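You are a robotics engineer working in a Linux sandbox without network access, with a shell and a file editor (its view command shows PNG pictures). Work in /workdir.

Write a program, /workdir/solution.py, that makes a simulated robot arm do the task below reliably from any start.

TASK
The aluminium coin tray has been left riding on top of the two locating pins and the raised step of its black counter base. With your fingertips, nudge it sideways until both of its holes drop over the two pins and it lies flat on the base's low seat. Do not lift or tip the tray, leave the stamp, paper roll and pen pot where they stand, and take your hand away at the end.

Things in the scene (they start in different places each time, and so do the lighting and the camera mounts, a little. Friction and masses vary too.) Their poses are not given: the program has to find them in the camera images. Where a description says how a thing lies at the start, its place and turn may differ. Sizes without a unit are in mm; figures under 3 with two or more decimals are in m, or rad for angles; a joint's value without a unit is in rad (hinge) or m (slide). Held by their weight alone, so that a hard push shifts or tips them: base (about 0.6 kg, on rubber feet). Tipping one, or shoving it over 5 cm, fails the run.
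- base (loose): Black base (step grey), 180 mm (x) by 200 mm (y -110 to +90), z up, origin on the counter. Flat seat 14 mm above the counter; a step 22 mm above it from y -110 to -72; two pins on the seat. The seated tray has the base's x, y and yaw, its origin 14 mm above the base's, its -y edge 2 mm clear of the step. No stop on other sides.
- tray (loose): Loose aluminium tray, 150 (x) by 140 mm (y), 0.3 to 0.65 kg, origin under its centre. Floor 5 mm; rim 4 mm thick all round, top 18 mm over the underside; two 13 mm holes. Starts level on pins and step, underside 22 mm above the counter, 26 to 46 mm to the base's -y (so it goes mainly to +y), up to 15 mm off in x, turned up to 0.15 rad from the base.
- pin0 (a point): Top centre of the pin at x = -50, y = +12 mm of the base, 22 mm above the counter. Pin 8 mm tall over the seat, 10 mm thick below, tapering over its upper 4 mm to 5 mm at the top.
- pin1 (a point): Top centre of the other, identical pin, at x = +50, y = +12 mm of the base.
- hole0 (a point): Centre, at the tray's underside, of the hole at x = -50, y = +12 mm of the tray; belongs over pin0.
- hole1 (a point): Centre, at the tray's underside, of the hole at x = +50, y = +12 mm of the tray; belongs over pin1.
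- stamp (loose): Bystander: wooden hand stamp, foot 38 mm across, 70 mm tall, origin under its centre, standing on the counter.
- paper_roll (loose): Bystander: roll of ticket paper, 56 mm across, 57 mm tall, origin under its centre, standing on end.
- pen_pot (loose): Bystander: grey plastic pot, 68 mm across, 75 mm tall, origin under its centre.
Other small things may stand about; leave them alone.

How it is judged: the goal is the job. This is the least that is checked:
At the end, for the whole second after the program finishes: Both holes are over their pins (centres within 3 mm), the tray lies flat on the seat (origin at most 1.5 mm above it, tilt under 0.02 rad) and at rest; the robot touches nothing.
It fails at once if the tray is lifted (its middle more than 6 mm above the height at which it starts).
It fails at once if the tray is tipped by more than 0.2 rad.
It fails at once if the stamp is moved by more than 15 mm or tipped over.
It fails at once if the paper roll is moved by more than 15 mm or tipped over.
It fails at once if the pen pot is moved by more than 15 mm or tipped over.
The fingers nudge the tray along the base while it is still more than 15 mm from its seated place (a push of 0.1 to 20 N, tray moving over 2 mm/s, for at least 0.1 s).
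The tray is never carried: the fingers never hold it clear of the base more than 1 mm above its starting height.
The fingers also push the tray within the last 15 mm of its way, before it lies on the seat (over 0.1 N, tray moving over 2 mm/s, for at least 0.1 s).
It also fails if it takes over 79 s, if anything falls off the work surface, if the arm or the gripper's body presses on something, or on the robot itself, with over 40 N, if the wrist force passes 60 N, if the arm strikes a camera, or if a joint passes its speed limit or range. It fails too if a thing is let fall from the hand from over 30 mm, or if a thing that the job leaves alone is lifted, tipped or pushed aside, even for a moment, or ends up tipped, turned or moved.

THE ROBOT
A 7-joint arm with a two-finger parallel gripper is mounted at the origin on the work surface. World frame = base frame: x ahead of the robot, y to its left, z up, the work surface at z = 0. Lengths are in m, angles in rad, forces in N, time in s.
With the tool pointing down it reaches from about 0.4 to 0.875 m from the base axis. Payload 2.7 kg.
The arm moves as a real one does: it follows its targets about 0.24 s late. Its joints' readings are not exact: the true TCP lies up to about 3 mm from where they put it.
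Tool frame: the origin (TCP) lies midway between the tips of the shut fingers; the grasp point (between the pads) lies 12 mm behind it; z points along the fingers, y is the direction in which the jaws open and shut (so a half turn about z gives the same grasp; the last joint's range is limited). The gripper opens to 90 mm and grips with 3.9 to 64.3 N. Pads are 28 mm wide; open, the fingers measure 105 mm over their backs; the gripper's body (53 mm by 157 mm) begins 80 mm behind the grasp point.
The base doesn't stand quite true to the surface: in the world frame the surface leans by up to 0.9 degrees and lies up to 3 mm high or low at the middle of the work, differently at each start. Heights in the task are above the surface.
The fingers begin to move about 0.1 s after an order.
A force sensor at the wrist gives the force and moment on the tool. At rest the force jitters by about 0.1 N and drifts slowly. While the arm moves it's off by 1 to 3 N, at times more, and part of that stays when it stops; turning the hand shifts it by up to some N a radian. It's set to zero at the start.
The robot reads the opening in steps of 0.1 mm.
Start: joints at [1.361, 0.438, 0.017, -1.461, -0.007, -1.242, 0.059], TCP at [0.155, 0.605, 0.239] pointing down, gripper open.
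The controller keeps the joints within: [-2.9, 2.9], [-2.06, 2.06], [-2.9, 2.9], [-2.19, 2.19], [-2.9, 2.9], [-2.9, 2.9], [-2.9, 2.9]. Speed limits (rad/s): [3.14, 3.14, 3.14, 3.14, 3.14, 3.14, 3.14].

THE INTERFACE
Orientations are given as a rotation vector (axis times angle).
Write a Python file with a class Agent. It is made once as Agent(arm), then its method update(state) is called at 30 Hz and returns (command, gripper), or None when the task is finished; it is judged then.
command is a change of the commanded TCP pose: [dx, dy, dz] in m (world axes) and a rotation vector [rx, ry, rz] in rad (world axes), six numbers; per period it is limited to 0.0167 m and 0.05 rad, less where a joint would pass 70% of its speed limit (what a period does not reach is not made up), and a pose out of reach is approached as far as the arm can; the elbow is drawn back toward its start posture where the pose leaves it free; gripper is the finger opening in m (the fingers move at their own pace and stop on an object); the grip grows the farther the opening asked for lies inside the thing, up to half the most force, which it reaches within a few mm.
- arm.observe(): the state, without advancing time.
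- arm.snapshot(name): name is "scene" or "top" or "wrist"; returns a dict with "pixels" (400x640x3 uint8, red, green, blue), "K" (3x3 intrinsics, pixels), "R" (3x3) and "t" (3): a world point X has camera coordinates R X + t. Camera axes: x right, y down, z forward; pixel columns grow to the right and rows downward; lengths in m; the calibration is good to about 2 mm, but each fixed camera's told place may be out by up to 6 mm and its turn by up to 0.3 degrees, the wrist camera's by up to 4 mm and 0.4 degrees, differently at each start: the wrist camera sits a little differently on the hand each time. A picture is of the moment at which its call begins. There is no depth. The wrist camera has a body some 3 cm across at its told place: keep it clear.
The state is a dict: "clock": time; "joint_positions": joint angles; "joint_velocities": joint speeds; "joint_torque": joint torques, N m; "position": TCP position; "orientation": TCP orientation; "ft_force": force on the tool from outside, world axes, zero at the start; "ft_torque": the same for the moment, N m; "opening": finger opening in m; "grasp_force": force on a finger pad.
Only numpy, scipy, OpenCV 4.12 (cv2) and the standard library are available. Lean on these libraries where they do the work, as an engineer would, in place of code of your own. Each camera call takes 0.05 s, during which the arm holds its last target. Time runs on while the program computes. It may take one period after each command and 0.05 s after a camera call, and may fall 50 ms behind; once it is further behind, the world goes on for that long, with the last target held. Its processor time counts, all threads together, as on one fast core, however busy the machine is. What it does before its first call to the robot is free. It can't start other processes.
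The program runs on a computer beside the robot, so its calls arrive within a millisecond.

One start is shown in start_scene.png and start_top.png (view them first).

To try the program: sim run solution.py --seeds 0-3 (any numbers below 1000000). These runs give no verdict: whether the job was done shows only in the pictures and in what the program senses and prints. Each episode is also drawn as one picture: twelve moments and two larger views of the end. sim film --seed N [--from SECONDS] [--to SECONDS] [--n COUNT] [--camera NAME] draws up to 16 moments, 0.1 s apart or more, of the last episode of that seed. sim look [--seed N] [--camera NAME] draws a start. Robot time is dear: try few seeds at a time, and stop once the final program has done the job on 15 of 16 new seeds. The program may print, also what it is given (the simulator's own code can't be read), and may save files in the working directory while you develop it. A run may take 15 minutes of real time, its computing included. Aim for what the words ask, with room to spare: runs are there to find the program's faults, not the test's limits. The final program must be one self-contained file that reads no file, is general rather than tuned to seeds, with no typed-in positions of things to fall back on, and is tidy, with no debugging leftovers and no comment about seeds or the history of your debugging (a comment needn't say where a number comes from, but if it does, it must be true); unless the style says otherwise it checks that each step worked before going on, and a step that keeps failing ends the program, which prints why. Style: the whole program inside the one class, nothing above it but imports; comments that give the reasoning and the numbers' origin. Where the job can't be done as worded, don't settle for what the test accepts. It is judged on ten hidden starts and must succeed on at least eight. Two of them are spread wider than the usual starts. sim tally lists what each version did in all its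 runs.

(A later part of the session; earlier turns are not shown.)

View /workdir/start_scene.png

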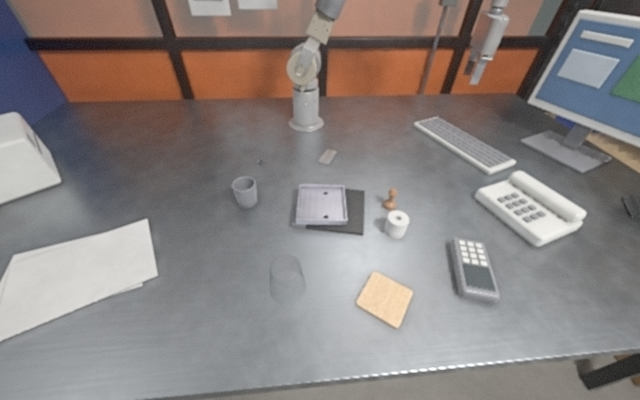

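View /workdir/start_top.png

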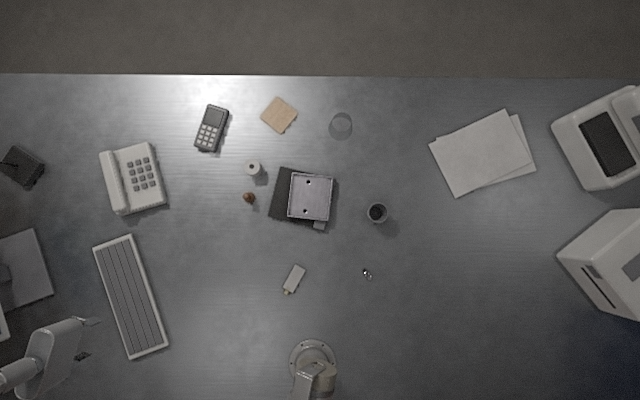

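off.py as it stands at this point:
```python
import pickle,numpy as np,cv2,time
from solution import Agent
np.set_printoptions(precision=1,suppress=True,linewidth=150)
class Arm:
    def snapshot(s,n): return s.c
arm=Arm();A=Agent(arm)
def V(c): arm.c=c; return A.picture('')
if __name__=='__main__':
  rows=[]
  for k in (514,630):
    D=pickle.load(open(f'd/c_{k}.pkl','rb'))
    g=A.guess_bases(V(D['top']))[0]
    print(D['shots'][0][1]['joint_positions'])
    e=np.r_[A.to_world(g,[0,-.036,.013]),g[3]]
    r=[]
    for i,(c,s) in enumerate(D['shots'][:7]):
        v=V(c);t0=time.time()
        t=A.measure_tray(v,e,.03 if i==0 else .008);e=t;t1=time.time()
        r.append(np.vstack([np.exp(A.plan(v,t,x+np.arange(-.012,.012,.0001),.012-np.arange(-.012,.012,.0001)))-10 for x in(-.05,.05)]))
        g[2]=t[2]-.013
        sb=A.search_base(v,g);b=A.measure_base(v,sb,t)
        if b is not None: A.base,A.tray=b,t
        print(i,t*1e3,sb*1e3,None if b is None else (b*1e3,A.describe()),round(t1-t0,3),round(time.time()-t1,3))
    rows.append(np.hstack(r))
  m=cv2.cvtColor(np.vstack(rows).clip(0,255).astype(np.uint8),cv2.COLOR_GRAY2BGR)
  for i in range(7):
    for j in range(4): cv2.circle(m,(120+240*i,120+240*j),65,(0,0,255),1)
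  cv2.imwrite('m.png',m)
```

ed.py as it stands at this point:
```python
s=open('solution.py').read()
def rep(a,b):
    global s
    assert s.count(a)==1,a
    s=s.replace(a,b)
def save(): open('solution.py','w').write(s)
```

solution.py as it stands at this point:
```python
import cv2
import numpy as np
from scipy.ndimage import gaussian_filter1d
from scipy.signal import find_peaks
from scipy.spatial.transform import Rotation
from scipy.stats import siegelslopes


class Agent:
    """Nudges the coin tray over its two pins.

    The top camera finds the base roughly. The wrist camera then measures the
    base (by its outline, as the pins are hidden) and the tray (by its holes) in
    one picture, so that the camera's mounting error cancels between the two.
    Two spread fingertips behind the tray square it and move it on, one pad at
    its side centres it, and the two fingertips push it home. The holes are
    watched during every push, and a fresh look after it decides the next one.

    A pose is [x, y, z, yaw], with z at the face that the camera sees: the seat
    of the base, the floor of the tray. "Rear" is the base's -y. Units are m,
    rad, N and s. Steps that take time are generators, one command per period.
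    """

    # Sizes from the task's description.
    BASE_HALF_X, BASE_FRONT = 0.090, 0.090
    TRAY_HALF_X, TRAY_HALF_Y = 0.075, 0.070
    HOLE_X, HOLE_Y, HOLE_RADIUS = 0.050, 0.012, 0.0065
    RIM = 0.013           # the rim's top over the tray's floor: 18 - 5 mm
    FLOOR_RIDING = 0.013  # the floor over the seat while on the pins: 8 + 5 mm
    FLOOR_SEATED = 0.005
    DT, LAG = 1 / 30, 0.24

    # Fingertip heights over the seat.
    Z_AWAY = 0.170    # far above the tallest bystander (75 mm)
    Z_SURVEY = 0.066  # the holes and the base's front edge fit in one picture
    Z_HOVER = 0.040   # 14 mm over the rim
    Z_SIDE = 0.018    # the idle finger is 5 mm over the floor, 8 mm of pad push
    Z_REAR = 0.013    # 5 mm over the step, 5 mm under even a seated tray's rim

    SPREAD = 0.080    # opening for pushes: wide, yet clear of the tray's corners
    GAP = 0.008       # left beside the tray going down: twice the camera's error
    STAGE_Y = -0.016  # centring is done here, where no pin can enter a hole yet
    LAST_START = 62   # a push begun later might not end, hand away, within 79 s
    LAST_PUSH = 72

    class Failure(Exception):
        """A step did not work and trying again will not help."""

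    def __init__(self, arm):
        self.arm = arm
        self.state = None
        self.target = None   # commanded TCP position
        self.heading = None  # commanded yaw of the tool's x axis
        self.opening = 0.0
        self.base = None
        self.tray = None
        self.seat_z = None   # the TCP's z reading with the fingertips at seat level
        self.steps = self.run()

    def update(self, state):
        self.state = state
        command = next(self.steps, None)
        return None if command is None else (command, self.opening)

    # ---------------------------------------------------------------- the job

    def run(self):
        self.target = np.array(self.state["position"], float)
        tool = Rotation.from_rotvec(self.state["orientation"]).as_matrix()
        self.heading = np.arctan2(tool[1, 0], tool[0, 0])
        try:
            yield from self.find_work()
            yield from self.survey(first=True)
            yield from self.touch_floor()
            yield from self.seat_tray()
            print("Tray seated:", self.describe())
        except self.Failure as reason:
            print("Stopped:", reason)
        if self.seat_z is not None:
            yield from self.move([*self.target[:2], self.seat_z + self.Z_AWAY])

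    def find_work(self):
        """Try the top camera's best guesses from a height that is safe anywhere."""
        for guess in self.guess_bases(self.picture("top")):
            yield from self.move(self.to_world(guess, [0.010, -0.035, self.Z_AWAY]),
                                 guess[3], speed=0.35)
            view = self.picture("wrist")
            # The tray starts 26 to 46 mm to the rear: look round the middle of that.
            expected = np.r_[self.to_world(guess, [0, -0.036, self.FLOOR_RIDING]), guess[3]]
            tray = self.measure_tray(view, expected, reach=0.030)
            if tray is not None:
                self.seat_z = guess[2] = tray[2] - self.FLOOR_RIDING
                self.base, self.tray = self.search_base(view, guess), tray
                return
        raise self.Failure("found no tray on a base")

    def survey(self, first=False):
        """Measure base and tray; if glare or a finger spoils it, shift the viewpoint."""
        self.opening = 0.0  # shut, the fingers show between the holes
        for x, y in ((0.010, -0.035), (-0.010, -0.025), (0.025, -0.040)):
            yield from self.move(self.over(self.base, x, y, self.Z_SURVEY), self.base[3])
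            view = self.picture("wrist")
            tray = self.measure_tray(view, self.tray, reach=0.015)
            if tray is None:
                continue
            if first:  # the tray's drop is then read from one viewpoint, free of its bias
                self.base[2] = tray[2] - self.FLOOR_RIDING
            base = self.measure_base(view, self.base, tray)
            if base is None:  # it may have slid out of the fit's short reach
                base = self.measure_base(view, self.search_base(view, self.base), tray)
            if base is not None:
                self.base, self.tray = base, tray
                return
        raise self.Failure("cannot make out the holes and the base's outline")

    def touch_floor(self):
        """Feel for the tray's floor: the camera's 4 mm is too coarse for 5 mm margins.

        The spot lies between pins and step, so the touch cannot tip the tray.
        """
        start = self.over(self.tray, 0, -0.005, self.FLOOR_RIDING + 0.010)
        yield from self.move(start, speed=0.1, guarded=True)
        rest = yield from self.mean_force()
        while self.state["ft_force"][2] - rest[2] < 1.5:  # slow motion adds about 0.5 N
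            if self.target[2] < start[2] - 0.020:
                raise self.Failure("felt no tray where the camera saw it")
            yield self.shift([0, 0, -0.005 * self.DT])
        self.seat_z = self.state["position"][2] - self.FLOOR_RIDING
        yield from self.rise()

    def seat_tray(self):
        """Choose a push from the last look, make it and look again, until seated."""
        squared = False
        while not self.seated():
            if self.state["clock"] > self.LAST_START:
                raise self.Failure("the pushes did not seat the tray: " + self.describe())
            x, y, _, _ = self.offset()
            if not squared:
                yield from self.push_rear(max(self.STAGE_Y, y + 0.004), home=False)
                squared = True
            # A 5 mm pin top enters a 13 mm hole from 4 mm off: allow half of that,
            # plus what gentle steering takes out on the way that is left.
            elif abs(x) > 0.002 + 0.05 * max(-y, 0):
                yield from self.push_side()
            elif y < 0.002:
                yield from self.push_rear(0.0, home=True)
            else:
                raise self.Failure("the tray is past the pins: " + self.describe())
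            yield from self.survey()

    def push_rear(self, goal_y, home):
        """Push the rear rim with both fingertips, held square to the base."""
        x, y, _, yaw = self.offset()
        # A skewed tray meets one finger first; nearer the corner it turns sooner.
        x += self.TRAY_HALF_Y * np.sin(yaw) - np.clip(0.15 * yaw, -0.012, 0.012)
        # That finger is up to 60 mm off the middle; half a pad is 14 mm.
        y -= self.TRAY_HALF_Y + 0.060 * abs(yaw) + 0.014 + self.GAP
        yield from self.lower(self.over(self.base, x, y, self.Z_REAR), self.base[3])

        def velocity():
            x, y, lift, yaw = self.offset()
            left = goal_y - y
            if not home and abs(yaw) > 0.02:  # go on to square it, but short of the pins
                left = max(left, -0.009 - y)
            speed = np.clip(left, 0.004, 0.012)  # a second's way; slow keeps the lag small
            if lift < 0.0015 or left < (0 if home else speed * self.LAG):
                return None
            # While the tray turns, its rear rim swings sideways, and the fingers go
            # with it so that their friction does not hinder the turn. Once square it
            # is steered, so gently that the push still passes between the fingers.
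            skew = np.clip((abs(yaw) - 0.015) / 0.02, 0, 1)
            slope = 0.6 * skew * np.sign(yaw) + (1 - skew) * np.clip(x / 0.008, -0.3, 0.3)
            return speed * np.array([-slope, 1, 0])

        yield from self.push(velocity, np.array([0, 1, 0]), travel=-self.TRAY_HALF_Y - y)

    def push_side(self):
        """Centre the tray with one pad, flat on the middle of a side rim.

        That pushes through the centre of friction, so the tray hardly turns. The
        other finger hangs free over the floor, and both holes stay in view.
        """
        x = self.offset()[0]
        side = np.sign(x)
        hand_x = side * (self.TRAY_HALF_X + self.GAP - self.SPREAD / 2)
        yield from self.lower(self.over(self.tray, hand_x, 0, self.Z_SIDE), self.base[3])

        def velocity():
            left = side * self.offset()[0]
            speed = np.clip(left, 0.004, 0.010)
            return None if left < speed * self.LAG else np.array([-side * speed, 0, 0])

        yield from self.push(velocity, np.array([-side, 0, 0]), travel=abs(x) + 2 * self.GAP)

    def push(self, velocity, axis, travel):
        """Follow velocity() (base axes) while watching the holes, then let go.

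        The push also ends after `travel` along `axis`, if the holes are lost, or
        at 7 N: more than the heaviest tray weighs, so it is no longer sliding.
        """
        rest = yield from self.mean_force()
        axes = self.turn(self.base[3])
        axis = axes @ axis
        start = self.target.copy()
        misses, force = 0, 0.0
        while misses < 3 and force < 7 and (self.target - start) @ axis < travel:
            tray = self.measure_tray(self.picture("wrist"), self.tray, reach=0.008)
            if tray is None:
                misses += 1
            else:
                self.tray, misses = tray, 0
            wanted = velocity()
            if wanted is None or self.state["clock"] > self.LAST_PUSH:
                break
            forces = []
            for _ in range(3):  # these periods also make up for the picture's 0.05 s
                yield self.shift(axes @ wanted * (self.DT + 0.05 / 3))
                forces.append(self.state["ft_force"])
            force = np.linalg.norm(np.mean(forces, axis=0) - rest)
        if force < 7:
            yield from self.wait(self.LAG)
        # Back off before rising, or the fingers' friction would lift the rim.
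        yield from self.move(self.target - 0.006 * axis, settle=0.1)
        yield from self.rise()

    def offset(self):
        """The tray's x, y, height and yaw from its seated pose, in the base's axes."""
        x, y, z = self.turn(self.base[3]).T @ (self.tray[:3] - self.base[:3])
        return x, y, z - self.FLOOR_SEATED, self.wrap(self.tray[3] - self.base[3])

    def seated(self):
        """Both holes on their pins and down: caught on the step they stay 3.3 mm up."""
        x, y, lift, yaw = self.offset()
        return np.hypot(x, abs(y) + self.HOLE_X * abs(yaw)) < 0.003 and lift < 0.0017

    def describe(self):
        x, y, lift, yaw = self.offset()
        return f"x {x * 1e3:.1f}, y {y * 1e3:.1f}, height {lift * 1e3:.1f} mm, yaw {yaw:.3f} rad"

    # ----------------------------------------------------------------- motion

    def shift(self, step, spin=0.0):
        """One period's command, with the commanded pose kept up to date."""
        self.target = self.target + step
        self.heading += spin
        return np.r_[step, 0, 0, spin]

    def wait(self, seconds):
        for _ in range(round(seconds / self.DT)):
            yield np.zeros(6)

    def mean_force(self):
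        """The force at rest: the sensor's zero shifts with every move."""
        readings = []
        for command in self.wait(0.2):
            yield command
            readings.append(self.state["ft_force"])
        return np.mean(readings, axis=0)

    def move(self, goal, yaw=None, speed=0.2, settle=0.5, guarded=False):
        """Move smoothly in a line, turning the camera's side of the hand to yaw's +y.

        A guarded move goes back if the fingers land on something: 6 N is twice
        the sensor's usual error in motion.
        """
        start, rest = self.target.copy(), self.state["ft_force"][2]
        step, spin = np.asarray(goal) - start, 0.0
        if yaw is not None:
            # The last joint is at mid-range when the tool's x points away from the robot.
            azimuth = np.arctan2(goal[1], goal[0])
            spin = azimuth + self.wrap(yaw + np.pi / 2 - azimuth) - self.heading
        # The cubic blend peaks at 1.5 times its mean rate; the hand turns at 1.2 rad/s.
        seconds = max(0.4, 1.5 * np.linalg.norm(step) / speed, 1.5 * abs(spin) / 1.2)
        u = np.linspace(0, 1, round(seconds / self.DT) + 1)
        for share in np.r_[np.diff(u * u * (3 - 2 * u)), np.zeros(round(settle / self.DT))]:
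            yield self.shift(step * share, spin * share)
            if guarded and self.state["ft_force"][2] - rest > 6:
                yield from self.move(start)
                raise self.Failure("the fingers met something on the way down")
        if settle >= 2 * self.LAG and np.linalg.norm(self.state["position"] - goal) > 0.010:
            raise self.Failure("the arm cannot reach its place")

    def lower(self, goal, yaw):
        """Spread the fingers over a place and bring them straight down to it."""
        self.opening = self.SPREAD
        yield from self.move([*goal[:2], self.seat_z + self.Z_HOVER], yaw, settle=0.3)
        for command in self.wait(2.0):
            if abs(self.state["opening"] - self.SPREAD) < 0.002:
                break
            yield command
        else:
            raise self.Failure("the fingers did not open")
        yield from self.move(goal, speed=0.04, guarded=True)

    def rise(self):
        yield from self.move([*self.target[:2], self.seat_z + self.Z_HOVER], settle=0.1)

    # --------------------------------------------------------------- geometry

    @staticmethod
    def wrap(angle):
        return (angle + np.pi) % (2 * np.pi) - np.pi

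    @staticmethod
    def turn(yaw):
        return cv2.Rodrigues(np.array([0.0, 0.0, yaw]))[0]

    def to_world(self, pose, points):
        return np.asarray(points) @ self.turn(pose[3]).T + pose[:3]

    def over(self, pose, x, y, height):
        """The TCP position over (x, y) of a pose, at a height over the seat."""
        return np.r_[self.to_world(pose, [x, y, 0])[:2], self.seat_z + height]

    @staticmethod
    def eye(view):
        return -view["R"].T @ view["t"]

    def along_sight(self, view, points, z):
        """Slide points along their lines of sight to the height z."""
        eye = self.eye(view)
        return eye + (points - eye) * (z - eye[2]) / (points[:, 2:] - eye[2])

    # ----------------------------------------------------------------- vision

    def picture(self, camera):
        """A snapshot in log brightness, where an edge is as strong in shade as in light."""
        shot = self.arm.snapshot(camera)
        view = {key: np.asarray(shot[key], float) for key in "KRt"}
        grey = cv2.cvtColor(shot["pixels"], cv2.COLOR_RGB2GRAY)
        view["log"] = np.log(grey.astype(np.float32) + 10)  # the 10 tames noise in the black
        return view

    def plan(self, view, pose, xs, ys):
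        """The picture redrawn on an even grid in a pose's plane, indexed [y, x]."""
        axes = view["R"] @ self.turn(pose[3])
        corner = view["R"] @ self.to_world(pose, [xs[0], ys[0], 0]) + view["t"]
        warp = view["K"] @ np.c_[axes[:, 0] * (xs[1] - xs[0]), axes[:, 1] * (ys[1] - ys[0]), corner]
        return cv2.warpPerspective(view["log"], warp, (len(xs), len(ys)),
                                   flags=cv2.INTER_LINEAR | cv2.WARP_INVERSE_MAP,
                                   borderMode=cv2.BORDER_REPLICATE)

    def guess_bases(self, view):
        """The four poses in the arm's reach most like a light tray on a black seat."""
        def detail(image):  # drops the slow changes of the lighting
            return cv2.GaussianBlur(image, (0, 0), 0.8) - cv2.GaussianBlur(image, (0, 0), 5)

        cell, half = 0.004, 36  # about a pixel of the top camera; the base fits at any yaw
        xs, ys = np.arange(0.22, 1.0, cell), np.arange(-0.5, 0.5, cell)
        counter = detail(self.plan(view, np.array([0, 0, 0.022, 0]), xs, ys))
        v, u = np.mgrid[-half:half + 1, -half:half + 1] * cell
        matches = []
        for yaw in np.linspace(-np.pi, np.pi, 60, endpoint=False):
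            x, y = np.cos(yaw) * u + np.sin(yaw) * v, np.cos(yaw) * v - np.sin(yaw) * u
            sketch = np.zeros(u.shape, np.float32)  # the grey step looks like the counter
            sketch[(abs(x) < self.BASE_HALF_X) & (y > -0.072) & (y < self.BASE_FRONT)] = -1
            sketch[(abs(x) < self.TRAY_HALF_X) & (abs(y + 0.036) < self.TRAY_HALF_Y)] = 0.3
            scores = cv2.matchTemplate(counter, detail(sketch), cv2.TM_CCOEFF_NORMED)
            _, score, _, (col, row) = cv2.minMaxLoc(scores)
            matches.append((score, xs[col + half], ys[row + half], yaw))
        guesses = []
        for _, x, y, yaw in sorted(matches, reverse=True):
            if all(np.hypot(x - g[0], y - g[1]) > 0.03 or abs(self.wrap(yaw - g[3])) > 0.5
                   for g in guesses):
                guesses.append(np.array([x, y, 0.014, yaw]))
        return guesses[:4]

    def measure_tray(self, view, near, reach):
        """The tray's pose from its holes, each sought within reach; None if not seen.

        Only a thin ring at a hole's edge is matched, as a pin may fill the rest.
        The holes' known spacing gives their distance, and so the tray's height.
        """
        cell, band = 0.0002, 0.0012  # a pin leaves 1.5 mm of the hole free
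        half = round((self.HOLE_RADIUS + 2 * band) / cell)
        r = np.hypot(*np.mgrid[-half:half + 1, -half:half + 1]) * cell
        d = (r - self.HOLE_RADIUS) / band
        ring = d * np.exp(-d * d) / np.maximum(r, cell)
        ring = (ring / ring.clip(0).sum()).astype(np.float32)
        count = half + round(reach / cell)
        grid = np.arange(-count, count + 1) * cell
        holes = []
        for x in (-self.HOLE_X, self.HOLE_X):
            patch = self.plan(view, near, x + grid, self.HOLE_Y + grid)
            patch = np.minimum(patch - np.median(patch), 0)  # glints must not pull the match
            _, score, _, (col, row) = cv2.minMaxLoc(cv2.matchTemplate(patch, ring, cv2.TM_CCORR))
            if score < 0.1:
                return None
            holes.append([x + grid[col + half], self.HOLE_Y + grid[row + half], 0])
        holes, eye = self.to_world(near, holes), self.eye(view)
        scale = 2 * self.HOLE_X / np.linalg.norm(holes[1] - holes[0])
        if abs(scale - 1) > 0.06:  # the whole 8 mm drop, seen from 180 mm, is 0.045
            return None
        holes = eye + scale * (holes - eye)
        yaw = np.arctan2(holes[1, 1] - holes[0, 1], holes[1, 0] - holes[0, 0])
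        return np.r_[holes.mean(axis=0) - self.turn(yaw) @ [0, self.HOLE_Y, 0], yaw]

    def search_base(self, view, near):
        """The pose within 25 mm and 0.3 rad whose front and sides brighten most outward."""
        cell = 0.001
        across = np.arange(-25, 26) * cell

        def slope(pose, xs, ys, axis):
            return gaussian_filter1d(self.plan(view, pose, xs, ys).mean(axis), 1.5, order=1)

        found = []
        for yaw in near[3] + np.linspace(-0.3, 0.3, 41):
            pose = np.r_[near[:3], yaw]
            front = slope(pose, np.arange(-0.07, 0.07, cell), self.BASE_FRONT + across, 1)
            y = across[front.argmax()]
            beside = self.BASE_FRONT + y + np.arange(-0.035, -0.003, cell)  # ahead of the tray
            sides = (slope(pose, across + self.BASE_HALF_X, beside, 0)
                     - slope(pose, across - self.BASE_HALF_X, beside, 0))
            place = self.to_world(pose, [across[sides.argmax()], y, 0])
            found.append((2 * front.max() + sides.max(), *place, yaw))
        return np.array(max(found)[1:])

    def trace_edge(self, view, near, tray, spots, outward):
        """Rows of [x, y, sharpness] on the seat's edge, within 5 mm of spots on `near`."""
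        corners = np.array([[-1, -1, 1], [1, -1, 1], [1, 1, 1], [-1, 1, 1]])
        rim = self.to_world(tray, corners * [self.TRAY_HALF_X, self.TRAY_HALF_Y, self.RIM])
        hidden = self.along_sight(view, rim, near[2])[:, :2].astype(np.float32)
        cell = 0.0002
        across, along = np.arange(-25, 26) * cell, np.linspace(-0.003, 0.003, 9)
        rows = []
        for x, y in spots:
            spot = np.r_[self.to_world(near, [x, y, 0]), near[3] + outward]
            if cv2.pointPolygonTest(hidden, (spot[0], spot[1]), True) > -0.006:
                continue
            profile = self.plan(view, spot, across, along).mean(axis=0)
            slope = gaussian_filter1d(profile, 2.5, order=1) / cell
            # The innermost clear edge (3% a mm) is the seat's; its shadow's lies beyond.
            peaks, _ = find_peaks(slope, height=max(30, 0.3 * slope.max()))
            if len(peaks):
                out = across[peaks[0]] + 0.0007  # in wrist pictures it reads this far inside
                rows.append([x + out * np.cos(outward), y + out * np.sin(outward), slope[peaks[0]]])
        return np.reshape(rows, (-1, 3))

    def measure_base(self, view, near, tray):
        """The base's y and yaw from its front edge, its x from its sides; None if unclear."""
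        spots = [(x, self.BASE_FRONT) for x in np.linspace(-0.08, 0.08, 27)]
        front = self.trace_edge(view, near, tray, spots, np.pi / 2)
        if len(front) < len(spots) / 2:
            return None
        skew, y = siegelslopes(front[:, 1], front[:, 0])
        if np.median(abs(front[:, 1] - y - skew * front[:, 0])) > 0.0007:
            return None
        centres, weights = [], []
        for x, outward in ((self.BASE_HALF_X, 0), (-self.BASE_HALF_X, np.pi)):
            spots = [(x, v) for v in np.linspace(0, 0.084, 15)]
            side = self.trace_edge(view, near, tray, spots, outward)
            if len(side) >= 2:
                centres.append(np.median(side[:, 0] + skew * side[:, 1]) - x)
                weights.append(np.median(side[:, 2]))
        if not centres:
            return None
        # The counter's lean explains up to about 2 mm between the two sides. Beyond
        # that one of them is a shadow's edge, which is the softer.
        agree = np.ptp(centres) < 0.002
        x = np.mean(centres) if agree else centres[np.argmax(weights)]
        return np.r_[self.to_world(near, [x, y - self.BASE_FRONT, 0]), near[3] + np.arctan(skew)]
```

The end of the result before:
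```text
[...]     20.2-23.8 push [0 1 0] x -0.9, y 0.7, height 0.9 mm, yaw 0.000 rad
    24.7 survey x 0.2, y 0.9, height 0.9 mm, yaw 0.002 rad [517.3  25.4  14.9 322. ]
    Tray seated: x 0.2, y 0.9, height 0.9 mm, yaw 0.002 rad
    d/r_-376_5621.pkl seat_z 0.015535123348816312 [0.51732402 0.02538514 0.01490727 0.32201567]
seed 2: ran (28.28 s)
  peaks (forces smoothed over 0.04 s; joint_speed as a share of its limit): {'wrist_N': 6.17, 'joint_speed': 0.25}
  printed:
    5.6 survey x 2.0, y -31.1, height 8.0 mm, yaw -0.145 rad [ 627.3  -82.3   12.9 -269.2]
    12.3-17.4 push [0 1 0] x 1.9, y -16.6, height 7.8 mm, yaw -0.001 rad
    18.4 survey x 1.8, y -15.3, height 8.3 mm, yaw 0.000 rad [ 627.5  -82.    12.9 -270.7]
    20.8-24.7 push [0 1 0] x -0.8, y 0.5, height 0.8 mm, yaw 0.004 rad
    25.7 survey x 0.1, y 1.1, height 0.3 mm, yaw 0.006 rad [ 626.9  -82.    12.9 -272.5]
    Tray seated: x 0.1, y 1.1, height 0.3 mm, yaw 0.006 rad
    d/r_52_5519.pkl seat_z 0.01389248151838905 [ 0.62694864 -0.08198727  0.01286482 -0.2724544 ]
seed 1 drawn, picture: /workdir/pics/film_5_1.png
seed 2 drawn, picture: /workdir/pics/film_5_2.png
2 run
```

```bash
cd /workdir; cat > an.py <<'E'
from off import *
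import sys
rows=[]
for f in sys.argv[1:]:
    L,P=pickle.load(open(f,'rb'));print(f)
    f0=None
    for i,(s,tg,tag,b,t) in enumerate(L):
        if tag!='push': f0=None;continue
        if f0 is None: f0=s['ft_force'];print()
        if i%4==0:
            A.base,A.tray=b,t;R=A.turn(b[3]).T
            print('%.1f'%s['clock'],R@(s['position']-b[:3])*1e3,R@(tg-s['position'])*1e3,R@(s['ft_force']-f0),A.describe())
    r=[]
    for v,c,tag,b,t in P[-16::2]+P[-1:]:
        v['log']=v['log'].astype(np.float32);p=b.copy();p[2]=t[2]
        r.append(np.vstack([np.exp(A.plan(v,p,x+np.arange(-90,90)*.00016,.012-np.arange(-90,90)*.00016))-10 for x in(-.05,.05)]))
    rows.append(np.hstack(r))
cv2.imwrite('m.png',np.vstack(rows).clip(0,255).astype(np.uint8))
E
python3 an.py d/r_-376_5621.pkl d/r_52_5519.pkl
```

View /workdir/m.png

View /workdir/pics/film_5_2.png

```text
d/r_-376_5621.pkl

11.8 [  -3.1 -130.8   14.7] [-0.4 -0.3 -1.1] [0. 0. 0.] x -5.2, y -37.7, height 8.0 mm, yaw -0.022 rad
11.9 [  -3.1 -130.8   14.6] [-0.3 -0.3 -1. ] [-0.2 -0.  -0.1] x -5.2, y -37.7, height 8.0 mm, yaw -0.022 rad
12.1 [  -3.2 -130.7   14.5] [ 0.6  1.5 -0.9] [-0.2 -0.4 -0.1] x -6.5, y -38.0, height 8.7 mm, yaw -0.026 rad
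12.2 [  -3.2 -130.4   14.4] [ 1.6  3.6 -0.7] [-0. -0.  0.] x -6.5, y -38.0, height 8.7 mm, yaw -0.026 rad
12.5 [  -3.1 -129.7   14.1] [ 2.6  5.2 -0.5] [-0.5 -0.1  0.2] x -6.6, y -38.0, height 8.4 mm, yaw -0.026 rad
12.7 [  -1.5 -126.3   14. ] [ 2.2  4.3 -0.3] [-0.2  0.1  0.4] x -6.5, y -38.0, height 8.7 mm, yaw -0.026 rad
12.8 [  -0.  -123.2   13.8] [ 1.8  3.5 -0.2] [0.  0.1 0.1] x -6.4, y -38.0, height 8.4 mm, yaw -0.026 rad
13.1 [   1.3 -120.3   13.7] [ 1.6  3.1 -0. ] [-0.3 -0.8  0.1] x -6.4, y -38.0, height 8.4 mm, yaw -0.026 rad
13.3 [   2.3 -118.4   13.7] [ 1.4  3.5 -0. ] [ 0.1 -0.6 -0. ] x -6.4, y -37.3, height 8.7 mm, yaw -0.016 rad
13.4 [   2.9 -116.6   13.4] [1.6 4.2 0.2] [-0.5 -2.   1.9] x -6.2, y -35.0, height 8.4 mm, yaw 0.002 rad
13.7 [   3.9 -112.5   13.1] [1.3 2.4 0.5] [-0.1 -1.1 -1.2] x -5.7, y -32.3, height 8.7 mm, yaw 0.004 rad
13.9 [   4.7 -110.2   13.8] [ 1.2  2.6 -0.2] [-0.4 -0.7 -1. ] x -5.4, y -30.0, height 8.7 mm, yaw 0.002 rad
14.1 [   5.8 -108.4   14.3] [ 0.8  3.1 -0.7] [-0.4 -0.9 -0.8] x -4.1, y -26.8, height 8.4 mm, yaw 0.002 rad
14.3 [   6.6 -105.8   14.5] [ 0.6  2.5 -0.9] [-0.5 -0.7 -0.8] x -3.5, y -25.2, height 8.4 mm, yaw 0.002 rad
14.5 [   7.1 -104.    14.5] [ 0.5  2.2 -0.9] [-0.6 -0.4 -1.2] x -3.1, y -23.5, height 8.4 mm, yaw 0.000 rad
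14.7 [   7.6 -102.4   14.5] [ 0.5  1.9 -0.9] [-0.5 -1.  -0.9] x -2.3, y -20.9, height 8.4 mm, yaw 0.000 rad
14.9 [   8.3 -100.5   14.5] [-0.1  0.8 -0.9] [-0.3 -0.9 -0.6] x -1.8, y -19.4, height 8.7 mm, yaw 0.002 rad
15.1 [  8.4 -99.6  14.5] [-0.   0.7 -0.9] [-0.4 -0.8 -0.5] x -1.6, y -18.6, height 8.7 mm, yaw 0.002 rad
15.2 [  8.7 -99.   14.6] [-0.2  0.9 -0.9] [-0.6 -0.9 -0.6] x -1.3, y -17.5, height 8.4 mm, yaw 0.000 rad
15.5 [  8.9 -98.1  14.5] [-0.2  0.4 -0.9] [-0.4 -1.2 -0.4] x -1.1, y -16.9, height 8.4 mm, yaw 0.000 rad
15.6 [  8.9 -97.8  14.6] [-0.3  0.1 -0.9] [-0.1 -1.  -0.7] x -1.1, y -16.9, height 8.4 mm, yaw 0.000 rad
15.8 [  8.9 -97.8  14.6] [-0.3 -0.9 -0.9] [-0.2 -0.9 -0.9] x -1.1, y -16.9, height 8.4 mm, yaw 0.000 rad
15.9 [  8.9 -97.8  14.6] [-0.3 -3.7 -1. ] [-0.1 -0.9 -0.8] x -1.1, y -16.9, height 8.4 mm, yaw 0.000 rad
16.0 [  9.3 -97.1  14.5] [-0.6 -6.5 -0.9] [-0.6 -1.3  0.7] x -1.1, y -16.9, height 8.4 mm, yaw 0.000 rad
16.1 [  9.  -97.6  14.4] [-0.4 -6.1 -0.8] [-0.2  0.1  0. ] x -1.1, y -16.9, height 8.4 mm, yaw 0.000 rad
16.3 [  8.3 -99.8  14.5] [ 0.3 -3.9  6.1] [-0.3  0.3 -0.4] x -1.1, y -16.9, height 8.4 mm, yaw 0.000 rad
16.4 [   8.4 -101.7   15.9] [ 0.2 -1.9 17.8] [-0.1 -0.1 -0.5] x -1.1, y -16.9, height 8.4 mm, yaw 0.000 rad
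16.6 [   8.1 -102.1   22.3] [ 0.5 -1.6 18.4] [-0.5  0.1 -0.7] x -1.1, y -16.9, height 8.4 mm, yaw 0.000 rad

20.2 [  -0.2 -107.1   14.7] [-0.4 -0.3 -1. ] [0.1 0.  0.3] x -0.1, y -15.1, height 8.4 mm, yaw 0.006 rad
20.3 [  -0.3 -107.1   14.6] [-0.4 -0.4 -1. ] [ 0.  -0.1  0. ] x -0.1, y -15.1, height 8.4 mm, yaw 0.006 rad
20.5 [  -0.3 -107.    14.5] [-0.   2.  -0.9] [-0.  -0.   0.1] x -1.0, y -15.3, height 8.4 mm, yaw 0.002 rad
20.8 [  -1.  -106.7   14.1] [ 1.   4.1 -0.5] [-0.1 -0.2  0.1] x -1.0, y -15.3, height 8.4 mm, yaw 0.002 rad
20.9 [  -1.2 -105.2   13.6] [1.5 4.9 0.1] [ 0.  -0.4  0.1] x -1.0, y -15.3, height 8.4 mm, yaw 0.002 rad
21.1 [  -0.5 -101.7   13. ] [1.1 3.8 0.6] [ 0.1 -0.1  0.1] x -1.0, y -15.3, height 8.4 mm, yaw 0.002 rad
21.4 [ -0.  -97.9  12.4] [0.8 2.4 1.3] [0.  0.1 0.2] x -1.0, y -15.3, height 8.4 mm, yaw 0.002 rad
21.5 [  0.5 -95.7  12.9] [0.6 2.6 0.8] [-0.3 -0.6 -0.4] x -0.8, y -15.3, height 8.4 mm, yaw 0.002 rad
21.7 [  1.3 -93.6  14. ] [-0.1  3.  -0.4] [-0.1 -1.  -0.4] x 0.0, y -12.1, height 8.4 mm, yaw 0.002 rad
21.9 [  1.7 -90.7  14.4] [-0.6  2.3 -0.8] [ 0.1 -0.8 -0.8] x 0.2, y -10.3, height 8.4 mm, yaw 0.002 rad
22.1 [  1.8 -88.5  14.5] [-0.7  1.9 -0.8] [ 0.3 -0.7 -0.9] x 0.4, y -8.3, height 8.4 mm, yaw 0.002 rad
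22.3 [  1.8 -86.7  14.5] [-0.8  1.3 -0.8] [ 0.2 -1.2 -0.6] x 0.3, y -5.0, height 8.0 mm, yaw 0.002 rad
22.6 [  1.7 -84.7  14.5] [-0.7 -0.2 -0.9] [ 0.1 -0.   0.3] x -0.9, y 0.7, height 0.9 mm, yaw 0.000 rad
22.7 [  1.9 -84.1  14.5] [-0.9 -0.8 -0.9] [ 0.2 -0.1  0.5] x -0.9, y 0.7, height 0.9 mm, yaw 0.000 rad
22.8 [  1.8 -83.9  14.5] [-0.8 -2.  -0.8] [ 0.2 -0.1  0.4] x -0.9, y 0.7, height 0.9 mm, yaw 0.000 rad
22.9 [  1.8 -83.9  14.4] [-0.8 -4.8 -0.8] [0.3 0.1 0.4] x -0.9, y 0.7, height 0.9 mm, yaw 0.000 rad
23.1 [  1.8 -83.9  14.4] [-0.8 -6.9 -0.8] [0.3 0.2 0.2] x -0.9, y 0.7, height 0.9 mm, yaw 0.000 rad
23.2 [  1.4 -84.8  14.5] [-0.4 -6.1 -0.8] [ 0.6 -0.2  0.3] x -0.9, y 0.7, height 0.9 mm, yaw 0.000 rad
23.4 [  0.5 -87.3  14.6] [ 0.5 -3.6  6. ] [-0.4 -0.1  0.4] x -0.9, y 0.7, height 0.9 mm, yaw 0.000 rad
23.5 [  0.9 -89.3  15.9] [ 0.1 -1.6 17.7] [ 0.2 -0.1 -0.1] x -0.9, y 0.7, height 0.9 mm, yaw 0.000 rad
23.6 [  0.3 -89.6  22.2] [ 0.7 -1.3 18.4] [ 0.1 -0.3  0. ] x -0.9, y 0.7, height 0.9 mm, yaw 0.000 rad
d/r_52_5519.pkl

12.3 [   3.9 -131.4   15.1] [-0.1 -0.4 -1.1] [0. 0. 0.] x 2.0, y -31.1, height 8.0 mm, yaw -0.145 rad
12.4 [   3.9 -131.4   15.1] [-0.1 -0.4 -1. ] [ 0.1  0.1 -0. ] x 2.0, y -31.1, height 8.0 mm, yaw -0.145 rad
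12.6 [   3.9 -131.4   15. ] [ 1.   1.4 -0.9] [-0.1 -0.1 -0.2] x 1.4, y -31.4, height 8.4 mm, yaw -0.143 rad
12.8 [   3.9 -131.1   14.9] [ 2.4  3.5 -0.9] [0.2 0.2 0.3] x 1.4, y -31.4, height 8.4 mm, yaw -0.143 rad
13.0 [   3.4 -130.7   13.2] [4.3 5.5 0.8] [-0.1 -0.2 -0.1] x 1.4, y -31.4, height 8.4 mm, yaw -0.143 rad
13.2 [   6.5 -127.8   13.9] [2.7 5.  0.1] [ 0.2 -0.  -0.2] x 1.4, y -31.4, height 8.4 mm, yaw -0.143 rad
13.4 [   8.4 -124.2   14.6] [ 2.3  3.8 -0.6] [-0.1 -0.2 -0.3] x 1.5, y -31.3, height 8.0 mm, yaw -0.143 rad
13.6 [  10.2 -120.8   14.9] [ 1.9  2.8 -0.8] [-0.  -0.1  0.1] x 1.4, y -31.4, height 8.4 mm, yaw -0.143 rad
13.8 [  11.4 -119.1   14.9] [ 2.1  3.4 -0.9] [-0.2 -0.9 -0.3] x 1.4, y -31.3, height 8.4 mm, yaw -0.141 rad
14.0 [  12.8 -116.7   14.9] [ 2.1  3.5 -0.9] [-0.  -0.6 -0.5] x 1.7, y -29.5, height 8.0 mm, yaw -0.113 rad
14.2 [  14.5 -113.7   15. ] [ 1.9  2.9 -0.9] [-0.2 -0.7 -0.4] x 1.6, y -28.3, height 8.1 mm, yaw -0.099 rad
14.4 [  15.8 -111.5   15. ] [ 2.   3.1 -0.9] [-0.  -0.9 -0.3] x 1.5, y -27.4, height 8.1 mm, yaw -0.085 rad
14.6 [  17.2 -109.3   15. ] [ 2.1  3.3 -1. ] [-0.5 -0.5 -0. ] x 1.6, y -25.5, height 8.1 mm, yaw -0.055 rad
14.8 [  18.9 -106.5   15. ] [ 1.9  2.9 -1. ] [-0.5 -0.9  0.1] x 1.5, y -24.7, height 7.8 mm, yaw -0.043 rad
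15.0 [  20.2 -104.3   15. ] [ 1.3  3.1 -1. ] [-0.5 -0.7  0.4] x 1.6, y -23.8, height 7.8 mm, yaw -0.025 rad
15.2 [  21.1 -102.3   15. ] [ 0.1  2.4 -1. ] [-0.7 -1.   0.5] x 1.5, y -22.0, height 7.8 mm, yaw -0.001 rad
15.4 [  21.3 -100.2   15. ] [-0.3  1.4 -1. ] [-0.1 -1.3  1.1] x 1.7, y -20.6, height 7.8 mm, yaw -0.001 rad
15.6 [ 21.3 -99.   15. ] [-0.5  1.  -1. ] [-0.5 -1.6  1.6] x 1.9, y -19.4, height 7.8 mm, yaw -0.001 rad
15.8 [ 21.4 -98.1  15. ] [-0.7  0.9 -0.9] [-0.3 -1.4  2. ] x 1.9, y -17.8, height 7.8 mm, yaw -0.001 rad
16.0 [ 21.4 -97.1  15. ] [-1.   0.7 -0.9] [-0.3 -1.7  2. ] x 1.9, y -17.1, height 7.8 mm, yaw -0.003 rad
16.2 [ 21.5 -96.4  15. ] [-1.   0.2 -0.9] [-0.3 -1.4  1.8] x 1.9, y -16.6, height 7.8 mm, yaw -0.001 rad
16.3 [ 21.5 -96.   15. ] [-1.1 -0.2 -0.9] [-0.3 -1.4  2. ] x 1.9, y -16.6, height 7.8 mm, yaw -0.001 rad
16.5 [ 21.3 -95.8  14.8] [-0.9 -1.9 -0.8] [ 0.6 -1.4  0.7] x 1.9, y -16.6, height 7.8 mm, yaw -0.001 rad
16.6 [ 20.3 -95.5  14.2] [ 0.2 -5.1 -0.2] [ 0.6 -1.   0.6] x 1.9, y -16.6, height 7.8 mm, yaw -0.001 rad
16.7 [ 19.9 -95.5  14.1] [ 0.5 -6.7 -0. ] [ 0.7 -1.1  0.6] x 1.9, y -16.6, height 7.8 mm, yaw -0.001 rad
16.9 [ 19.5 -96.6  13.8] [ 0.9 -5.5  0.7] [-0.2 -0.4 -0.1] x 1.9, y -16.6, height 7.8 mm, yaw -0.001 rad
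17.0 [ 19.8 -99.   13.8] [ 0.7 -3.2 10.4] [ 0.2 -0.2 -0.4] x 1.9, y -16.6, height 7.8 mm, yaw -0.001 rad
17.1 [  20.1 -100.6   15.9] [ 0.3 -1.5 21. ] [ 0.3  0.1 -0.8] x 1.9, y -16.6, height 7.8 mm, yaw -0.001 rad
17.3 [  17.1 -101.3   24.1] [ 3.3 -0.8 17. ] [-0.3  0.3 -0.5] x 1.9, y -16.6, height 7.8 mm, yaw -0.001 rad

20.9 [   1.9 -106.9   15.1] [-0.1 -0.3 -1. ] [ 0.2 -0.1 -0.1] x 1.8, y -15.3, height 8.3 mm, yaw 0.000 rad
21.1 [   1.9 -106.9   15. ] [-0.3  0.9 -1. ] [ 0.2  0.1 -0. ] x 1.4, y -15.4, height 8.6 mm, yaw -0.002 rad
21.3 [   1.7 -106.9   14.9] [-0.5  3.3 -0.8] [-0.  -0.  -0.1] x 1.5, y -15.3, height 8.6 mm, yaw 0.000 rad
21.5 [   1.2 -106.9   14.5] [-0.5  5.7 -0.5] [ 0.  -0.1 -0.1] x 1.4, y -15.4, height 8.3 mm, yaw -0.002 rad
21.7 [   0.6 -103.3   14. ] [-0.3  4.5  0. ] [ 0.  -0.4  0.5] x 1.5, y -15.3, height 8.6 mm, yaw 0.000 rad
21.9 [  0.1 -99.8  13.6] [-0.2  3.4  0.4] [ 0.4 -0.7  0.4] x 1.6, y -15.4, height 8.3 mm, yaw -0.002 rad
22.1 [ -0.5 -97.1  13.2] [-0.2  3.   0.8] [ 0.5 -0.4  0.2] x 1.5, y -15.3, height 8.6 mm, yaw 0.000 rad
22.3 [ -1.1 -95.3  12.9] [-0.1  3.6  1.1] [ 0.5 -1.5  1.5] x 1.6, y -15.2, height 8.3 mm, yaw -0.002 rad
22.5 [ -1.6 -93.   13.6] [0.1 3.7 0.4] [ 0.2 -1.1 -1.1] x 1.3, y -14.4, height 8.3 mm, yaw -0.006 rad
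22.7 [ -1.6 -90.6  14.6] [-0.2  3.7 -0.5] [-0.  -1.1 -0.9] x 1.0, y -10.3, height 8.7 mm, yaw -0.004 rad
22.9 [ -1.7 -87.8  15. ] [-0.3  2.7 -0.9] [ 0.1 -1.1 -0.8] x 1.0, y -8.4, height 8.3 mm, yaw -0.002 rad
23.1 [ -1.9 -85.9  15. ] [-0.3  2.2 -1. ] [ 0.2 -0.9 -0.9] x 0.8, y -6.7, height 8.3 mm, yaw -0.004 rad
23.3 [ -2.  -84.4  15.1] [-0.3  1.7 -1.1] [ 0.3 -0.4  0.3] x 0.3, y -3.9, height 7.6 mm, yaw -0.002 rad
23.5 [ -1.9 -82.8  15.2] [-0.4  0.5 -1.2] [-0.2 -0.3  0.4] x -0.8, y 0.5, height 0.8 mm, yaw 0.004 rad
23.6 [ -1.9 -82.4  15.2] [-0.4  0.1 -1.2] [-0.1 -0.3  0.3] x -0.8, y 0.5, height 0.8 mm, yaw 0.004 rad
23.8 [ -2.  -82.2  15.1] [-0.2 -1.  -1.1] [-0.1 -0.1  0.4] x -0.8, y 0.5, height 0.8 mm, yaw 0.004 rad
23.9 [ -2.6 -82.3  14.8] [ 0.3 -3.8 -0.8] [-0.1 -0.3  0.4] x -0.8, y 0.5, height 0.8 mm, yaw 0.004 rad
24.0 [ -2.6 -82.   14.8] [ 0.3 -6.2 -0.8] [-0.1 -0.1  0.2] x -0.8, y 0.5, height 0.8 mm, yaw 0.004 rad
24.2 [ -2.6 -82.6  14.8] [ 0.3 -5.7 -0.8] [0.2 0.3 0.2] x -0.8, y 0.5, height 0.8 mm, yaw 0.004 rad
24.3 [ -2.6 -84.8  14.8] [ 0.3 -3.4  6.2] [ 0.1 -0.2  0.1] x -0.8, y 0.5, height 0.8 mm, yaw 0.004 rad
24.4 [ -2.1 -86.5  16.2] [-0.2 -1.8 17.8] [ 0.1 -0.3 -0.4] x -0.8, y 0.5, height 0.8 mm, yaw 0.004 rad
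24.6 [ -4.7 -87.4  22.8] [ 2.4 -0.9 18.2] [-0.  -0.6 -0.3] x -0.8, y 0.5, height 0.8 mm, yaw 0.004 rad
```

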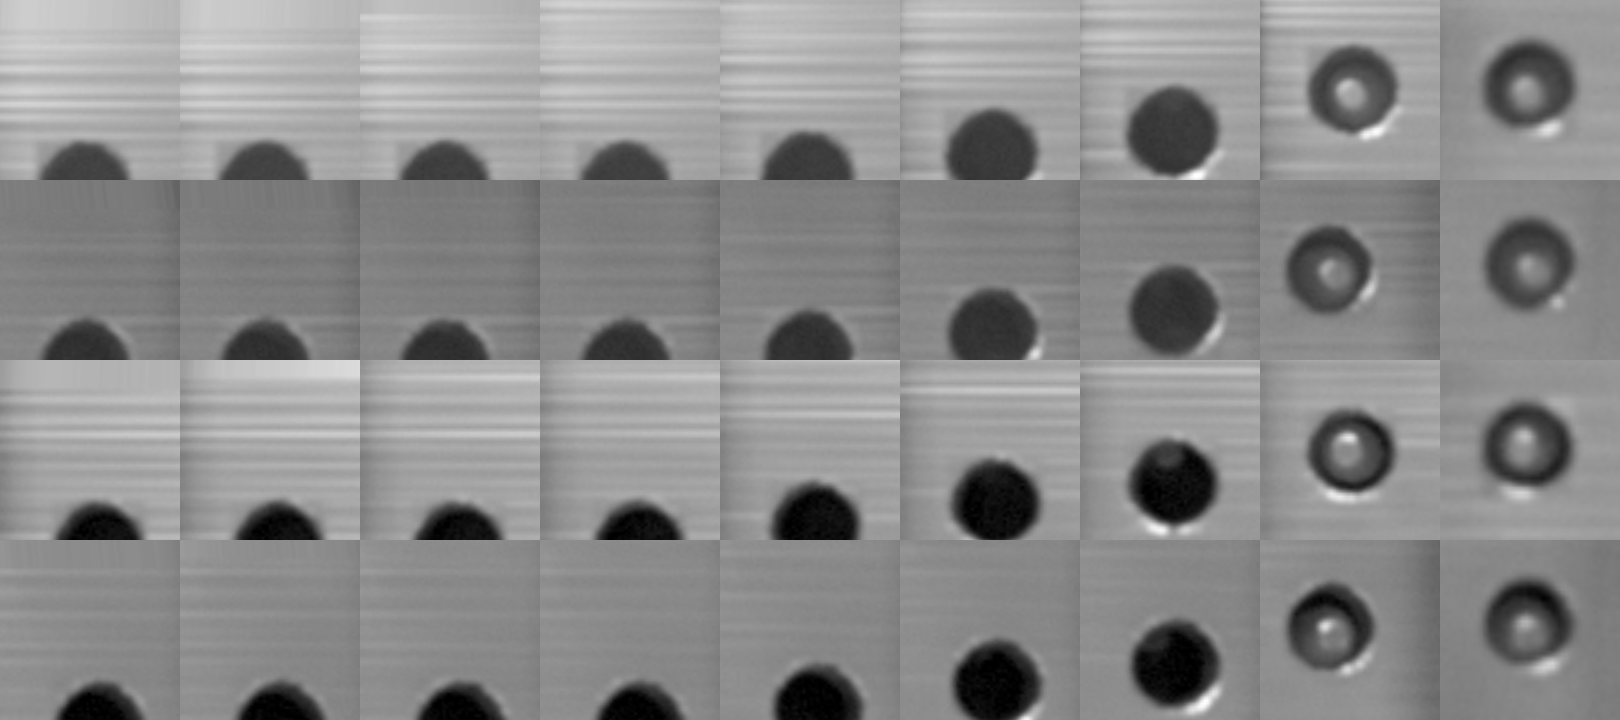

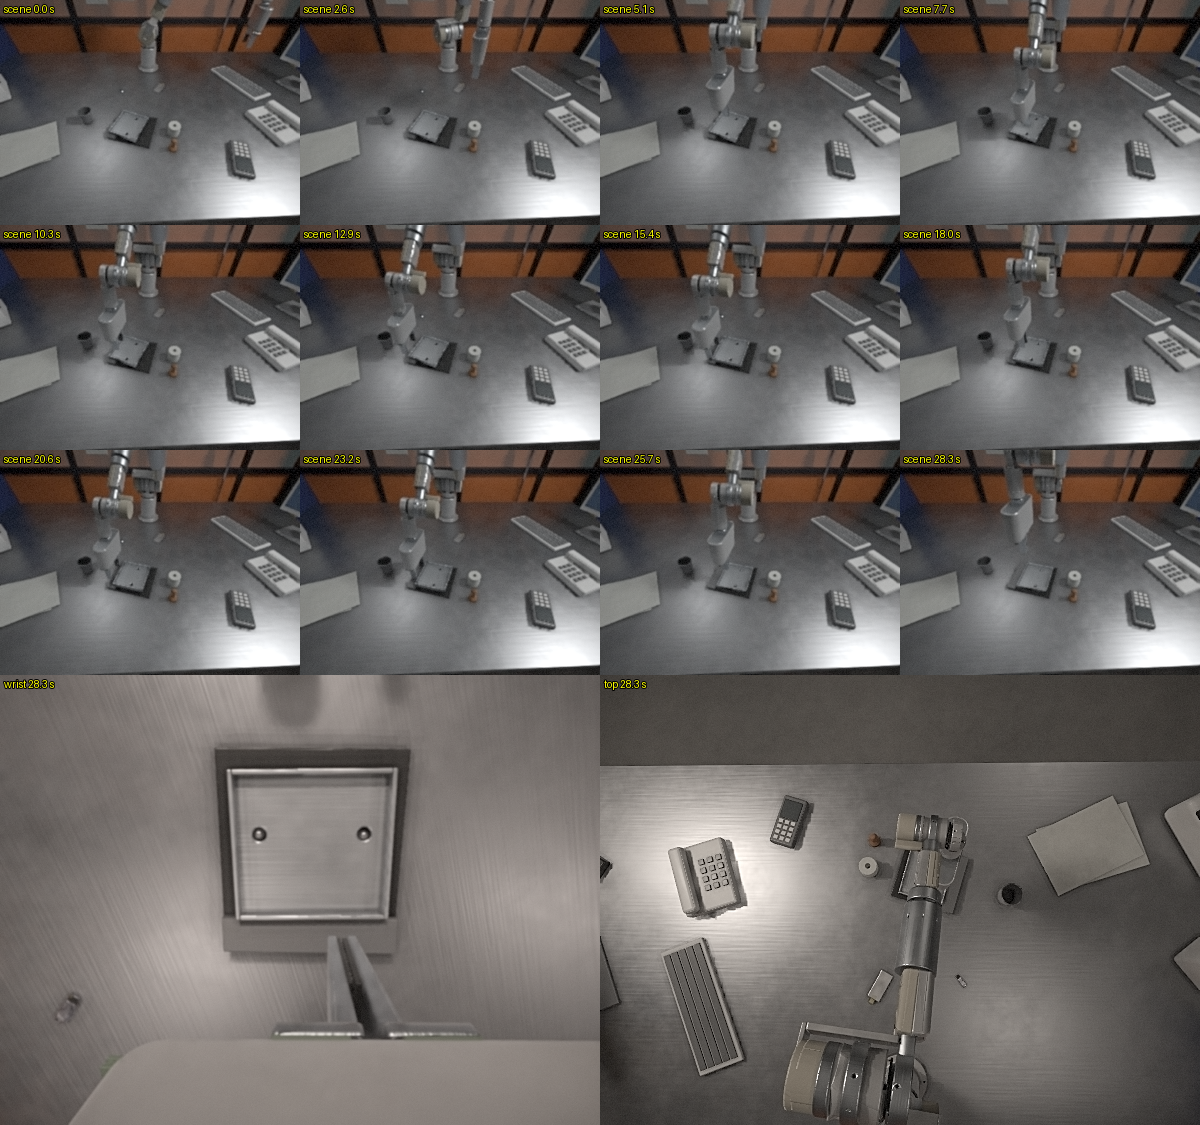

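```bash
cd /workdir; python3 - <<'E'
import ed
from ed import rep
rep('''        yield from self.lower(self.over(self.base, x, y, self.Z_REAR), self.base[3])
''','''        # Sticking joints make the hand bob by 2 mm over its first 18 mm. Near home
        # the tray's rear is light enough to follow, so take a longer run-up there.
        # The fingers also sink a little as they go: their friction holds the rim down.
        if home:
            y -= 0.008
        travel, sink = -self.TRAY_HALF_Y - y, 0.05
        yield from self.lower(self.over(self.base, x, y, self.Z_REAR + sink * travel), self.base[3])
''')
rep("np.array([-slope, 1, 0])","np.array([-slope, 1, -sink])")
rep("travel=-self.TRAY_HALF_Y - y)","travel=travel)")
rep("if lift < 0.0015 or left","if self.seated() or left")
rep('''            x, y, lift, yaw = self.offset()
            left''','''            x, y, _, yaw = self.offset()
            left''')
rep('''        at 7 N: more than the heaviest tray weighs, so it is no longer sliding.
''','''        if the tray is blocked.
''')
rep("misses < 3 and force < 7 and","misses < 3 and force < self.BLOCKED and")
rep("if force < 7:","if force < self.BLOCKED:")
rep("np.linalg.norm(np.mean(forces, axis=0) - rest)","np.linalg.norm((np.mean(forces, axis=0) - rest)[:2])")
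rep("self.target - 0.006 * axis, settle=0.1)","self.target - 0.010 * axis)")
rep('''    LAST_START = 62   # a push begun later might not end, hand away, within 79 s
    LAST_PUSH = 72
''','''    BLOCKED = 5.0     # the tray was felt to slide at 1 to 2 N; much more may shift the base
    LAST_START = 62   # a push and the look after it take about 9 s
    LAST_PUSH = 72    # leaves time to let go, look and take the hand away within 79 s
''')
rep('''        """Both holes on their pins and down: caught on the step they stay 3.3 mm up."""
''','''        """Whether the holes are down over the pins.

        The height is the proof: a tray caught on the step is 2 mm short, so its holes
        rest on the pins' tapers 4.8 mm up. The place is its 1.5 mm of play plus error.
        """
''')
rep("< 0.003 and lift < 0.0017","< 0.004 and lift < 0.0024")
ed.save()
E
cat solution.py dbg_tail.py > dbg.py; sim run dbg.py --seeds 5-8
```

```text
seed 5: ran (35.01 s, 0.06 s of it while the program computed)
  peaks (forces smoothed over 0.04 s; joint_speed as a share of its limit): {'wrist_N': 7.43, 'joint_speed': 0.23}
  printed:
    4.5 survey x -13.4, y -39.1, height 8.0 mm, yaw -0.140 rad [ 484.6  124.1   12.9 -142.3]
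    10.5-16.1 push [0 1 0] x -10.4, y -16.9, height 8.9 mm, yaw -0.008 rad
    17.2 survey x -10.5, y -14.5, height 8.5 mm, yaw -0.014 rad [ 485.   123.1   12.9 -132.3]
    19.5-23.6 push [1. 0. 0.] x -0.9, y -13.8, height 8.5 mm, yaw -0.010 rad
    24.6 survey x 0.7, y -14.9, height 8.5 mm, yaw 0.005 rad [ 484.8  124.2   12.9 -143.1]
    27.0-31.3 push [0 1 0] x -0.8, y 0.3, height 1.2 mm, yaw -0.003 rad
    32.3 survey x -0.4, y 0.7, height 0.3 mm, yaw -0.003 rad [ 484.6  124.1   12.9 -143.1]
    Tray seated: x -0.4, y 0.7, height 0.3 mm, yaw -0.003 rad
    d/r_-262_5536.pkl seat_z 0.015584136119470257 [ 0.48464978  0.12408385  0.01285305 -0.14314574]
seed 6: ran (37.25 s)
  peaks (forces smoothed over 0.04 s; joint_speed as a share of its limit): {'wrist_N': 5.74, 'joint_speed': 0.27}
  printed:
    5.0 survey x 14.3, y -32.8, height 8.0 mm, yaw -0.052 rad [574.8  37.4  21.2 -76.1]
    12.3-17.4 push [0 1 0] x 12.4, y -16.9, height 7.0 mm, yaw 0.002 rad
    18.5 survey x 12.6, y -14.2, height 7.9 mm, yaw 0.006 rad [574.6  37.3  21.2 -76.1]
    20.7-25.4 push [-1.  0.  0.] x 0.6, y -16.5, height 7.5 mm, yaw 0.008 rad
    26.3 survey x -0.8, y -16.3, height 7.5 mm, yaw 0.006 rad [574.8  37.2  21.2 -76.1]
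    28.8-33.6 push [0 1 0] x -0.6, y 1.3, height -1.3 mm, yaw -0.000 rad
    34.6 survey x 0.9, y 1.5, height -1.3 mm, yaw -0.002 rad [573.5  37.4  21.2 -76.1]
    Tray seated: x 0.9, y 1.5, height -1.3 mm, yaw -0.002 rad
    d/r_-411_5743.pkl seat_z 0.017504464194742816 [ 0.573537    0.03736162  0.02115511 -0.07607392]
seed 7: ran (36.37 s)
  peaks (forces smoothed over 0.04 s; joint_speed as a share of its limit): {'wrist_N': 5.72, 'joint_speed': 0.24}
  printed:
    4.8 survey x -5.5, y -28.3, height 8.0 mm, yaw 0.094 rad [ 580.2   96.7   19.7 -179.4]
    12.1-16.9 push [0 1 0] x -7.3, y -16.7, height 7.4 mm, yaw 0.004 rad
    18.0 survey x -5.8, y -15.0, height 7.8 mm, yaw 0.006 rad [ 580.2   96.6   19.7 -179.4]
    20.2-24.8 push [1. 0. 0.] x -0.7, y -14.4, height 8.2 mm, yaw -0.000 rad
    25.8 survey x -0.2, y -15.1, height 8.7 mm, yaw 0.002 rad [ 580.8   96.4   19.7 -179.4]
    28.2-32.8 push [0 1 0] x -0.4, y 1.4, height -0.3 mm, yaw 0.004 rad
    33.8 survey x 0.2, y 1.4, height -0.7 mm, yaw -0.000 rad [ 580.7   96.5   19.7 -179.4]
    Tray seated: x 0.2, y 1.4, height -0.7 mm, yaw -0.000 rad
    d/r_-191_5619.pkl seat_z 0.017771088867043323 [ 0.58070166  0.09650474  0.01969209 -0.17943951]
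seed 8: ran (36.95 s)
  peaks (forces smoothed over 0.04 s; joint_speed as a share of its limit): {'wrist_N': 6.53, 'joint_speed': 0.33}
  printed:
    5.1 survey x 10.5, y -38.6, height 8.0 mm, yaw -0.038 rad [512.2   0.6  16.8 209.4]
    12.4-17.9 push [0 1 0] x 7.6, y -16.6, height 7.0 mm, yaw 0.002 rad
    18.9 survey x 8.0, y -14.2, height 7.9 mm, yaw 0.004 rad [ 5.121e+02 -1.000e-01  1.680e+01  2.064e+02]
    21.1-25.4 push [-1.  0.  0.] x 0.8, y -14.3, height 7.1 mm, yaw -0.000 rad
    26.3 survey x -0.0, y -14.4, height 8.1 mm, yaw -0.000 rad [512.1  -0.   16.8 206.4]
    28.8-33.3 push [0 1 0] x -0.7, y 0.7, height -1.3 mm, yaw 0.006 rad
    34.3 survey x -0.3, y 1.3, height -0.8 mm, yaw 0.006 rad [ 5.120e+02 -2.000e-01  1.680e+01  2.064e+02]
    Tray seated: x -0.3, y 1.3, height -0.8 mm, yaw 0.006 rad
    d/r_-305_5591.pkl seat_z 0.015164945756458116 [ 5.12017483e-01 -1.62711057e-04  1.67953136e-02  2.06374827e-01]
seed 5 drawn, picture: /workdir/pics/film_9_5.png
seed 6 drawn, picture: /workdir/pics/film_9_6.png
seed 7 drawn, picture: /workdir/pics/film_9_7.png
seed 8 drawn, picture: /workdir/pics/film_9_8.png
4 run
```

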